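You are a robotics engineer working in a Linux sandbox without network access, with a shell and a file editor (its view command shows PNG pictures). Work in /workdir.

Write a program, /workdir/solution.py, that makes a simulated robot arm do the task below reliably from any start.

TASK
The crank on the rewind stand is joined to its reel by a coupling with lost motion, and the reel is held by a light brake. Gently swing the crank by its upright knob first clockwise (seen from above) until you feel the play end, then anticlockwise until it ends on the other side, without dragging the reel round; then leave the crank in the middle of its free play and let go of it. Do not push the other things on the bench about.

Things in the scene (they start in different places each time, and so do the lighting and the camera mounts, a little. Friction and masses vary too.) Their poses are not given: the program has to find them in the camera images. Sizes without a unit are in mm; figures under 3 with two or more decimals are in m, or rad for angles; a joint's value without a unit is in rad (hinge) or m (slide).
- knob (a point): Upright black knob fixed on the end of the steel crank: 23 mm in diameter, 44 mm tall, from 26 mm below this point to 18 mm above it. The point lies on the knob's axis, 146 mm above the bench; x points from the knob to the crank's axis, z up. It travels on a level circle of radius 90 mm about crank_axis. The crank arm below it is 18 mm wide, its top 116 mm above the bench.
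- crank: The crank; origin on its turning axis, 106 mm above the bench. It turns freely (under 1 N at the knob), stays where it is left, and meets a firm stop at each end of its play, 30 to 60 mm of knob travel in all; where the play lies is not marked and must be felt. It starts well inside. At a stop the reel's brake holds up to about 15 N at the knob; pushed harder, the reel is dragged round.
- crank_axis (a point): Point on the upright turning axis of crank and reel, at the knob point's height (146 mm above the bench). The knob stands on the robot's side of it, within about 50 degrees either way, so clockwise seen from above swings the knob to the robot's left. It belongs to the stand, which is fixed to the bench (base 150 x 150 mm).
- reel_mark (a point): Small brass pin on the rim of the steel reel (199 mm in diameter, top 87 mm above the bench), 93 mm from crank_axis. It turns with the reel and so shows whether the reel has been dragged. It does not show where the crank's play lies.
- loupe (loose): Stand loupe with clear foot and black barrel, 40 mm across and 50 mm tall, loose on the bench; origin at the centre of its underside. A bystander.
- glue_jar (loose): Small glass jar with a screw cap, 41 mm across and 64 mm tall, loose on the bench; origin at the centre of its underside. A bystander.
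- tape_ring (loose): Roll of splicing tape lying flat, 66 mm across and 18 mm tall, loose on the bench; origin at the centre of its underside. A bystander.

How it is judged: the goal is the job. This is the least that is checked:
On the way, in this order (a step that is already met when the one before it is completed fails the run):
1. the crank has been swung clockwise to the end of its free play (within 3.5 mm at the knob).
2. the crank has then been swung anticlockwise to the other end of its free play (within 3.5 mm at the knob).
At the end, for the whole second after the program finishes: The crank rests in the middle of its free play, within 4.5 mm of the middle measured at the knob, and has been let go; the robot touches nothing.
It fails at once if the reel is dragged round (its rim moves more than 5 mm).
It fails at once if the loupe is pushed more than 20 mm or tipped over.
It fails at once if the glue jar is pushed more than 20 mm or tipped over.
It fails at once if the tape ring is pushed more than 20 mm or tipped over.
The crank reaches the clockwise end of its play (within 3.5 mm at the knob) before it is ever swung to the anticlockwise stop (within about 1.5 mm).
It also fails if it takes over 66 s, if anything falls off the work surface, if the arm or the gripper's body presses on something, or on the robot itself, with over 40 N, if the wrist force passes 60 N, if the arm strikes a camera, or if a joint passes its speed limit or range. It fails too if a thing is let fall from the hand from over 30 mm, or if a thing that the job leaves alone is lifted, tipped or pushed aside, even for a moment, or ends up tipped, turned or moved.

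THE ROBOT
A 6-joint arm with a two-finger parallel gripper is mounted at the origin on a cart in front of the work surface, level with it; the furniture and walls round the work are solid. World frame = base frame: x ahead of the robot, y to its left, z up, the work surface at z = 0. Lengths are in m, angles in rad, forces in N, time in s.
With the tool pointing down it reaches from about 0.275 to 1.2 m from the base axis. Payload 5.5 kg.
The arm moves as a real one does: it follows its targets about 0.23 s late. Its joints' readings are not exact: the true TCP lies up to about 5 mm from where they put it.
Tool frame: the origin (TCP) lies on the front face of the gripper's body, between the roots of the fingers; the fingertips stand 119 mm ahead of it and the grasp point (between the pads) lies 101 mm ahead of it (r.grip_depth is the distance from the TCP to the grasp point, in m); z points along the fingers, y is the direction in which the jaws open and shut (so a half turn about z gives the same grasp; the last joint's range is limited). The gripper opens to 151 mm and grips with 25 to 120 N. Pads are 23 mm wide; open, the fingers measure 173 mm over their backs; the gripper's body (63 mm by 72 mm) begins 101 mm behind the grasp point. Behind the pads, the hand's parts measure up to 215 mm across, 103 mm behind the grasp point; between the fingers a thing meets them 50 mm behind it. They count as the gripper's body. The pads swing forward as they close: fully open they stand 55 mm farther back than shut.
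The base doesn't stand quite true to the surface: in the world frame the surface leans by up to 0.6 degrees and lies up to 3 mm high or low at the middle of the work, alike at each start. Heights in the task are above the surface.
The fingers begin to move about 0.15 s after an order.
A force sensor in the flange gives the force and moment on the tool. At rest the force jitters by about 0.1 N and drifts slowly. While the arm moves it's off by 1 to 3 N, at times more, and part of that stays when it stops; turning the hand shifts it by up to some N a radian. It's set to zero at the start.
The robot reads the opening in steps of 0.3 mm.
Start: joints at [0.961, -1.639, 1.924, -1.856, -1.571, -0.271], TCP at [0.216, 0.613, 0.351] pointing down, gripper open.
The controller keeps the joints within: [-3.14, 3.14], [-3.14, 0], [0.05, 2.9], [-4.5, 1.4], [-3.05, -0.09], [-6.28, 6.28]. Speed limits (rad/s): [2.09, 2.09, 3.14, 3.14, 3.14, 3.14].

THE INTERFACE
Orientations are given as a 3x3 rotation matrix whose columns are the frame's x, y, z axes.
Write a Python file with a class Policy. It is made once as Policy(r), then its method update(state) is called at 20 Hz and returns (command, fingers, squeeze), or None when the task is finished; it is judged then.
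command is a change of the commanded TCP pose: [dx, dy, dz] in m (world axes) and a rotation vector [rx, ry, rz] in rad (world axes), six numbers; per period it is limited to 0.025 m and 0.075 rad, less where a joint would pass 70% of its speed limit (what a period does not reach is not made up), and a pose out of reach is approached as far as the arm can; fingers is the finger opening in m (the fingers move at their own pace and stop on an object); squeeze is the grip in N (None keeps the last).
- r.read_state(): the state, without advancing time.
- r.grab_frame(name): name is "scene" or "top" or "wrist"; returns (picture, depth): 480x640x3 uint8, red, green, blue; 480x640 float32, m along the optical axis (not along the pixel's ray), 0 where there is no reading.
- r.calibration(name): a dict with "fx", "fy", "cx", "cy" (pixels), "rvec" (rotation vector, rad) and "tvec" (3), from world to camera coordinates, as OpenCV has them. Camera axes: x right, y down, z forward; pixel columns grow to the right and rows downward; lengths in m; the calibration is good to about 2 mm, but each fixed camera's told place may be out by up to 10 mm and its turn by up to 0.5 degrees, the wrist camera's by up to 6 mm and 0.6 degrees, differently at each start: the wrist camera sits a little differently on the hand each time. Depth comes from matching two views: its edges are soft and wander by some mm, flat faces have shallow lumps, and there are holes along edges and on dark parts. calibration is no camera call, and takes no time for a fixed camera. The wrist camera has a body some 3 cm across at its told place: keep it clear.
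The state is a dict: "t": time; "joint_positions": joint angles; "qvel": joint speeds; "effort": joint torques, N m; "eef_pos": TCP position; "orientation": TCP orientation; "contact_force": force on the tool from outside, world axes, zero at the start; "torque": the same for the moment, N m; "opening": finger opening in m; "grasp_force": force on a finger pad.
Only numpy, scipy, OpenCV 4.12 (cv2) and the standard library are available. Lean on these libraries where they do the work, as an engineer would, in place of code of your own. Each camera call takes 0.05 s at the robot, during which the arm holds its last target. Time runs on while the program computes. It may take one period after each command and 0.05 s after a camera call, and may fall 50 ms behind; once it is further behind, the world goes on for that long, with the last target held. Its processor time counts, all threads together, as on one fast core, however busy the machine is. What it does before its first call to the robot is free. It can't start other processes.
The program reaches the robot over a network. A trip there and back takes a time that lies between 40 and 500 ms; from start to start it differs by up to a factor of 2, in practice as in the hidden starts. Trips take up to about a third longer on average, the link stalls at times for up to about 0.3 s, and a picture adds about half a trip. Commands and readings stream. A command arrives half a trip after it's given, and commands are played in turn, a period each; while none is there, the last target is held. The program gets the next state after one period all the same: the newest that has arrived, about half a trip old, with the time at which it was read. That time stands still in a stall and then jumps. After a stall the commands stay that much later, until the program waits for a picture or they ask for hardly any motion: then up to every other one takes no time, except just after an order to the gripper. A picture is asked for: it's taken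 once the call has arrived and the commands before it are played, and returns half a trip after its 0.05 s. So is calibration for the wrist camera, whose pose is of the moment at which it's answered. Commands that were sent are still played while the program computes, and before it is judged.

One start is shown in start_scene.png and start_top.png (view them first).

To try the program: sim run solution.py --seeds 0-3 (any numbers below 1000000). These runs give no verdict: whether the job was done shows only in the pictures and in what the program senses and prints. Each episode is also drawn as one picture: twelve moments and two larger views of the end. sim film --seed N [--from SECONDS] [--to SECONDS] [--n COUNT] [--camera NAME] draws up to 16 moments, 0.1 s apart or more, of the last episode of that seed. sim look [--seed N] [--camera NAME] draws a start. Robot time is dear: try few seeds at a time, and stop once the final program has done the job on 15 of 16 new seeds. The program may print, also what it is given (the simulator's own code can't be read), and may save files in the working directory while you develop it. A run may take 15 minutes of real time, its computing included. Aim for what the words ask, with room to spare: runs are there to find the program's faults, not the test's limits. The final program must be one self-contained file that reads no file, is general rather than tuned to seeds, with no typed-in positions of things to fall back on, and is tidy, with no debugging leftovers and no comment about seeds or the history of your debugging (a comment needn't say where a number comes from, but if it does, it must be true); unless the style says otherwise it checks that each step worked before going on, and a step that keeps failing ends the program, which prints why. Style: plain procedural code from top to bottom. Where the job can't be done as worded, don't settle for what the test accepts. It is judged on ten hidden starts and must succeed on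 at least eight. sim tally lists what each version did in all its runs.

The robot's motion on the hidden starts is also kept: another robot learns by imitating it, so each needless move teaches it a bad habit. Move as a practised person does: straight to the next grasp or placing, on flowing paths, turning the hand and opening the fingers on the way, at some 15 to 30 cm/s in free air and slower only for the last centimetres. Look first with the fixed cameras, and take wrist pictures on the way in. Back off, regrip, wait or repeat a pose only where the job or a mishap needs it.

View /workdir/start_scene.png

View /workdir/start_top.png

```bash
cd /workdir; ls -la; sim --help; sim run --help; sim look --help; sim film --help; python3 -V; nproc
```

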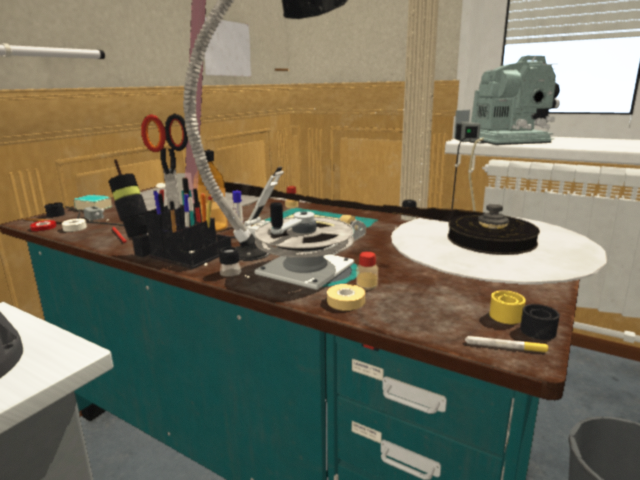

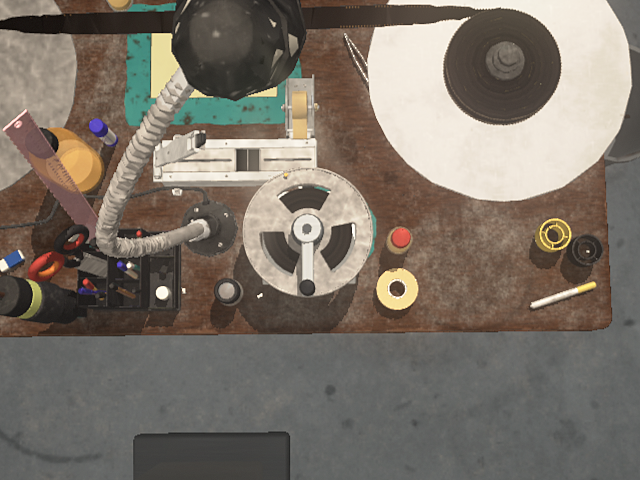

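```text
total 816
drwxr-xr-x  3 agent agent   4096 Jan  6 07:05 .
drwxr-xr-x 23 root  root    4096 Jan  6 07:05 ..
drwxr-xr-x  2 agent agent   4096 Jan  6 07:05 pics
-rw-r--r--  1 agent agent 396495 Jan  1  1970 start_scene.png
-rw-r--r--  1 agent agent 423672 Jan  1  1970 start_top.png
usage: sim [-h] {run,look,film,tally} ...

positional arguments:
  {run,look,film,tally}

options:
  -h, --help            show this help message and exit
usage: sim run [-h] [--seeds SEEDS] [--film] program

positional arguments:
  program

options:
  -h, --help     show this help message and exit
  --seeds SEEDS
  --film
usage: sim look [-h] [--seed SEED] [--camera CAMERA]

options:
  -h, --help       show this help message and exit
  --seed SEED
  --camera CAMERA
usage: sim film [-h] [--seed SEED] [--from START] [--to STOP] [--n N]
                [--camera CAMERA]

options:
  -h, --help       show this help message and exit
  --seed SEED
  --from START
  --to STOP
  --n N
  --camera CAMERA
Python 3.13.15
4
```

```bash
cd /workdir; for s in 1 2 3 4; do sim look --seed $s --camera top; done; sim look --seed 1 --camera wrist; sim look --seed 1; ls pics; sim tally
cat > cap.py <<'E'
import numpy as np, pickle, time, os
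class Policy:
    def __init__(s,r):
        s.r=r
        d={'st':r.read_state(),'gd':r.grip_depth}
        for n in ['top','scene','wrist']:
            d[n]=r.grab_frame(n); d[n+'_c']=r.calibration(n)
            print(n,r.read_state()['t'],d[n+'_c'])
        print(d['st'],d['gd'],[a for a in dir(r) if a[0]!='_'])
        pickle.dump(d,open('/workdir/cap_%d.pkl'%(time.time()*1000%1e9),'wb'))
    def update(s,st): return None
E
sim run cap.py --seeds 0-3; ls
```

```text
picture: /workdir/pics/look_1.png
picture: /workdir/pics/look_2.png
picture: /workdir/pics/look_3.png
picture: /workdir/pics/look_4.png
picture: /workdir/pics/look_5.png
picture: /workdir/pics/look_6.png
look_1.png
look_2.png
look_3.png
look_4.png
look_5.png
look_6.png
no runs yet
seed 0: ran (2.38 s)
  peaks (forces smoothed over 0.04 s; joint_speed as a share of its limit): {'wrist_N': 0.04, 'joint_speed': 0.0}
  printed:
    top 0.2 {'fx': 882.2627029583215, 'fy': 882.2627029583215, 'cx': 323.7649528089607, 'cy': 245.93397209078225, 'rvec': array([ 2.15904663, -2.15924426,  0.13403602]), 'tvec': array([-0.27017093,  0.53148155,  1.35895524])}
    scene 0.5583 {'fx': 448.08092973580335, 'fy': 448.08092973580335, 'cx': 311.7364508703912, 'cy': 228.83357601200575, 'rvec': array([ 1.66597898, -0.97412365,  0.67673076]), 'tvec': array([-0.51187604,  0.19905684,  0.61141283])}
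    wrist 1.0 {'fx': 402.5007965715362, 'fy': 402.5007965715362, 'cx': 319.8157054479717, 'cy': 241.972152158169, 'rvec': array([-2.77950918,  0.47455893,  0.07799698]), 'tvec': array([0.01499693, 0.55190187, 0.66677443])}
    {'t': 0.0, 'joint_positions': array([ 0.96099276, -1.63870387,  1.92421405, -1.85629725, -1.57079875,
           -0.27101914]), 'qvel': array([ 8.06106047e-04, -5.73492594e-04, -2.19761876e-03, -6.70483244e-04,
           -1.40390603e-03, -8.19009068e-05]), 'effort': array([ 3.00452449e-01, -4.06543516e+01, -4.71968710e+01, -4.53558639e+00,
            2.41375789e-02,  3.99983516e-03]), 'eef_pos': array([0.21604076, 0.6130558 , 0.35070358]), 'orientation': array([[ 3.32340858e-01,  9.43159347e-01, -3.31534289e-06],
           [ 9.43159347e-01, -3.32340858e-01, -8.97564264e-06],
           [-9.56728515e-06, -1.43923853e-07, -1.00000000e+00]]), 'contact_force': array([0., 0., 0.]), 'torque': array([-2.77938275e-05, -3.91068032e-04,  2.36561120e-04]), 'grasp_force': 0.0, 'opening': 0.150672} 0.1007 ['MotionError', 'calibration', 'grab_frame', 'grip_depth', 'read_state']
seed 1: ran (2.82 s)
  peaks (forces smoothed over 0.04 s; joint_speed as a share of its limit): {'wrist_N': 0.04, 'joint_speed': 0.0}
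  printed:
    top 0.2833 {'fx': 882.2627029583215, 'fy': 882.2627029583215, 'cx': 323.7649528089607, 'cy': 245.93397209078225, 'rvec': array([ 2.15192045, -2.19319208,  0.11004721]), 'tvec': array([-0.27327329,  0.49772542,  1.36361759])}
    scene 0.6667 {'fx': 448.08092973580335, 'fy': 448.08092973580335, 'cx': 311.7364508703912, 'cy': 228.83357601200575, 'rvec': array([ 1.68398708, -0.95131045,  0.69685863]), 'tvec': array([-0.51041392,  0.18976185,  0.58670253])}
    wrist 1.375 {'fx': 402.5007965715362, 'fy': 402.5007965715362, 'cx': 319.8157054479717, 'cy': 241.972152158169, 'rvec': array([-2.77950878,  0.47455875,  0.07799543]), 'tvec': array([0.01499554, 0.55190006, 0.66678066])}
    {'t': 0.0, 'joint_positions': array([ 0.96100162, -1.63869574,  1.92420169, -1.85630607, -1.57079625,
           -0.2709957 ]), 'qvel': array([-4.81204338e-04,  3.33971447e-04, -1.92305765e-03,  2.68036772e-05,
            2.17827695e-03,  1.54238917e-03]), 'effort': array([ 3.02641130e-01, -4.06675866e+01, -4.71918756e+01, -4.53408752e+00,
            3.52906114e-02,  9.36150560e-03]), 'eef_pos': array([0.21604009, 0.61306576, 0.35070781]), 'orientation': array([[ 3.32354610e-01,  9.43154501e-01,  2.11160324e-06],
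           [ 9.43154501e-01, -3.32354610e-01,  3.16405398e-06],
           [ 3.68599282e-06,  9.39980177e-07, -1.00000000e+00]]), 'contact_force': array([0., 0., 0.]), 'torque': array([0.0045327 , 0.00302163, 0.00170797]), 'grasp_force': 0.0, 'opening': 0.150672} 0.1007 ['MotionError', 'calibration', 'grab_frame', 'grip_depth', 'read_state']
seed 2: ran (2.8 s)
  peaks (forces smoothed over 0.04 s; joint_speed as a share of its limit): {'wrist_N': 0.04, 'joint_speed': 0.0}
  printed:
    top 0.2833 {'fx': 882.2627029583215, 'fy': 882.2627029583215, 'cx': 323.7649528089607, 'cy': 245.93397209078225, 'rvec': array([ 2.12366367, -2.18903228,  0.12444517]), 'tvec': array([-0.2654668 ,  0.52550396,  1.38850929])}
    scene 0.6917 {'fx': 448.08092973580335, 'fy': 448.08092973580335, 'cx': 311.7364508703912, 'cy': 228.83357601200575, 'rvec': array([ 1.69394329, -0.95453242,  0.69941948]), 'tvec': array([-0.51510067,  0.17856999,  0.61610669])}
    wrist 1.3833 {'fx': 402.5007965715362, 'fy': 402.5007965715362, 'cx': 319.8157054479717, 'cy': 241.972152158169, 'rvec': array([-2.77950888,  0.47455884,  0.07799538]), 'tvec': array([0.01499587, 0.55189123, 0.66678546])}
    {'t': 0.0, 'joint_positions': array([ 0.96101355, -1.63869544,  1.92420739, -1.85629808, -1.57080589,
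           -0.27098859]), 'qvel': array([-0.00071335, -0.00082829,  0.00085039,  0.00077593,  0.00127627,
           -0.00145071]), 'effort': array([ 3.00488707e-01, -4.06764832e+01, -4.71972654e+01, -4.53578759e+00,
            2.50533925e-02, -7.30758681e-03]), 'eef_pos': array([0.2160323 , 0.61306292, 0.35070285]), 'orientation': array([[ 3.32350064e-01,  9.43156103e-01,  1.99913859e-06],
           [ 9.43156103e-01, -3.32350064e-01, -1.38342397e-05],
           [-1.23834337e-05,  6.48331021e-06, -1.00000000e+00]]), 'contact_force': array([0., 0., 0.]), 'torque': array([-6.95821009e-05,  6.58502407e-04,  4.96572353e-04]), 'grasp_force': 0.0, 'opening': 0.150672} 0.1007 ['MotionError', 'calibration', 'grab_frame', 'grip_depth', 'read_state']
seed 3: ran (2.44 s)
  peaks (forces smoothed over 0.04 s; joint_speed as a share of its limit): {'wrist_N': 0.04, 'joint_speed': 0.0}
  printed:
    top 0.2333 {'fx': 882.2627029583215, 'fy': 882.2627029583215, 'cx': 323.7649528089607, 'cy': 245.93397209078225, 'rvec': array([ 2.15338587, -2.18020604,  0.11337943]), 'tvec': array([-0.27993091,  0.51341295,  1.38795474])}
    scene 0.5583 {'fx': 448.08092973580335, 'fy': 448.08092973580335, 'cx': 311.7364508703912, 'cy': 228.83357601200575, 'rvec': array([ 1.71087931, -0.90521944,  0.7054755 ]), 'tvec': array([-0.50234341,  0.17549508,  0.61251561])}
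    wrist 1.05 {'fx': 402.5007965715362, 'fy': 402.5007965715362, 'cx': 319.8157054479717, 'cy': 241.972152158169, 'rvec': array([-2.7795093 ,  0.4745585 ,  0.07799699]), 'tvec': array([0.01499679, 0.55189825, 0.66677751])}
    {'t': 0.0, 'joint_positions': array([ 0.96100495, -1.63869704,  1.92419854, -1.85629909, -1.57078432,
           -0.27100037]), 'qvel': array([-0.00101992,  0.00093593, -0.00012968,  0.0011465 , -0.00021946,
           -0.00101355]), 'effort': array([ 2.92041288e-01, -4.06914305e+01, -4.71995392e+01, -4.52446436e+00,
            2.98161225e-02, -1.48471022e-03]), 'eef_pos': array([0.21603485, 0.61306775, 0.35070988]), 'orientation': array([[ 3.32347061e-01,  9.43157161e-01, -9.12452906e-06],
           [ 9.43157161e-01, -3.32347061e-01,  7.90911981e-06],
           [ 4.42703257e-06, -1.12344376e-05, -1.00000000e+00]]), 'contact_force': array([0., 0., 0.]), 'torque': array([-0.00356834,  0.0005589 ,  0.00272024]), 'grasp_force': 0.0, 'opening': 0.150672} 0.1007 ['MotionError', 'calibration', 'grab_frame', 'grip_depth', 'read_state']
4 run
cap.py
cap_219167367.pkl
cap_219167654.pkl
cap_219167755.pkl
cap_219167824.pkl
pics
start_scene.png
start_top.png
```

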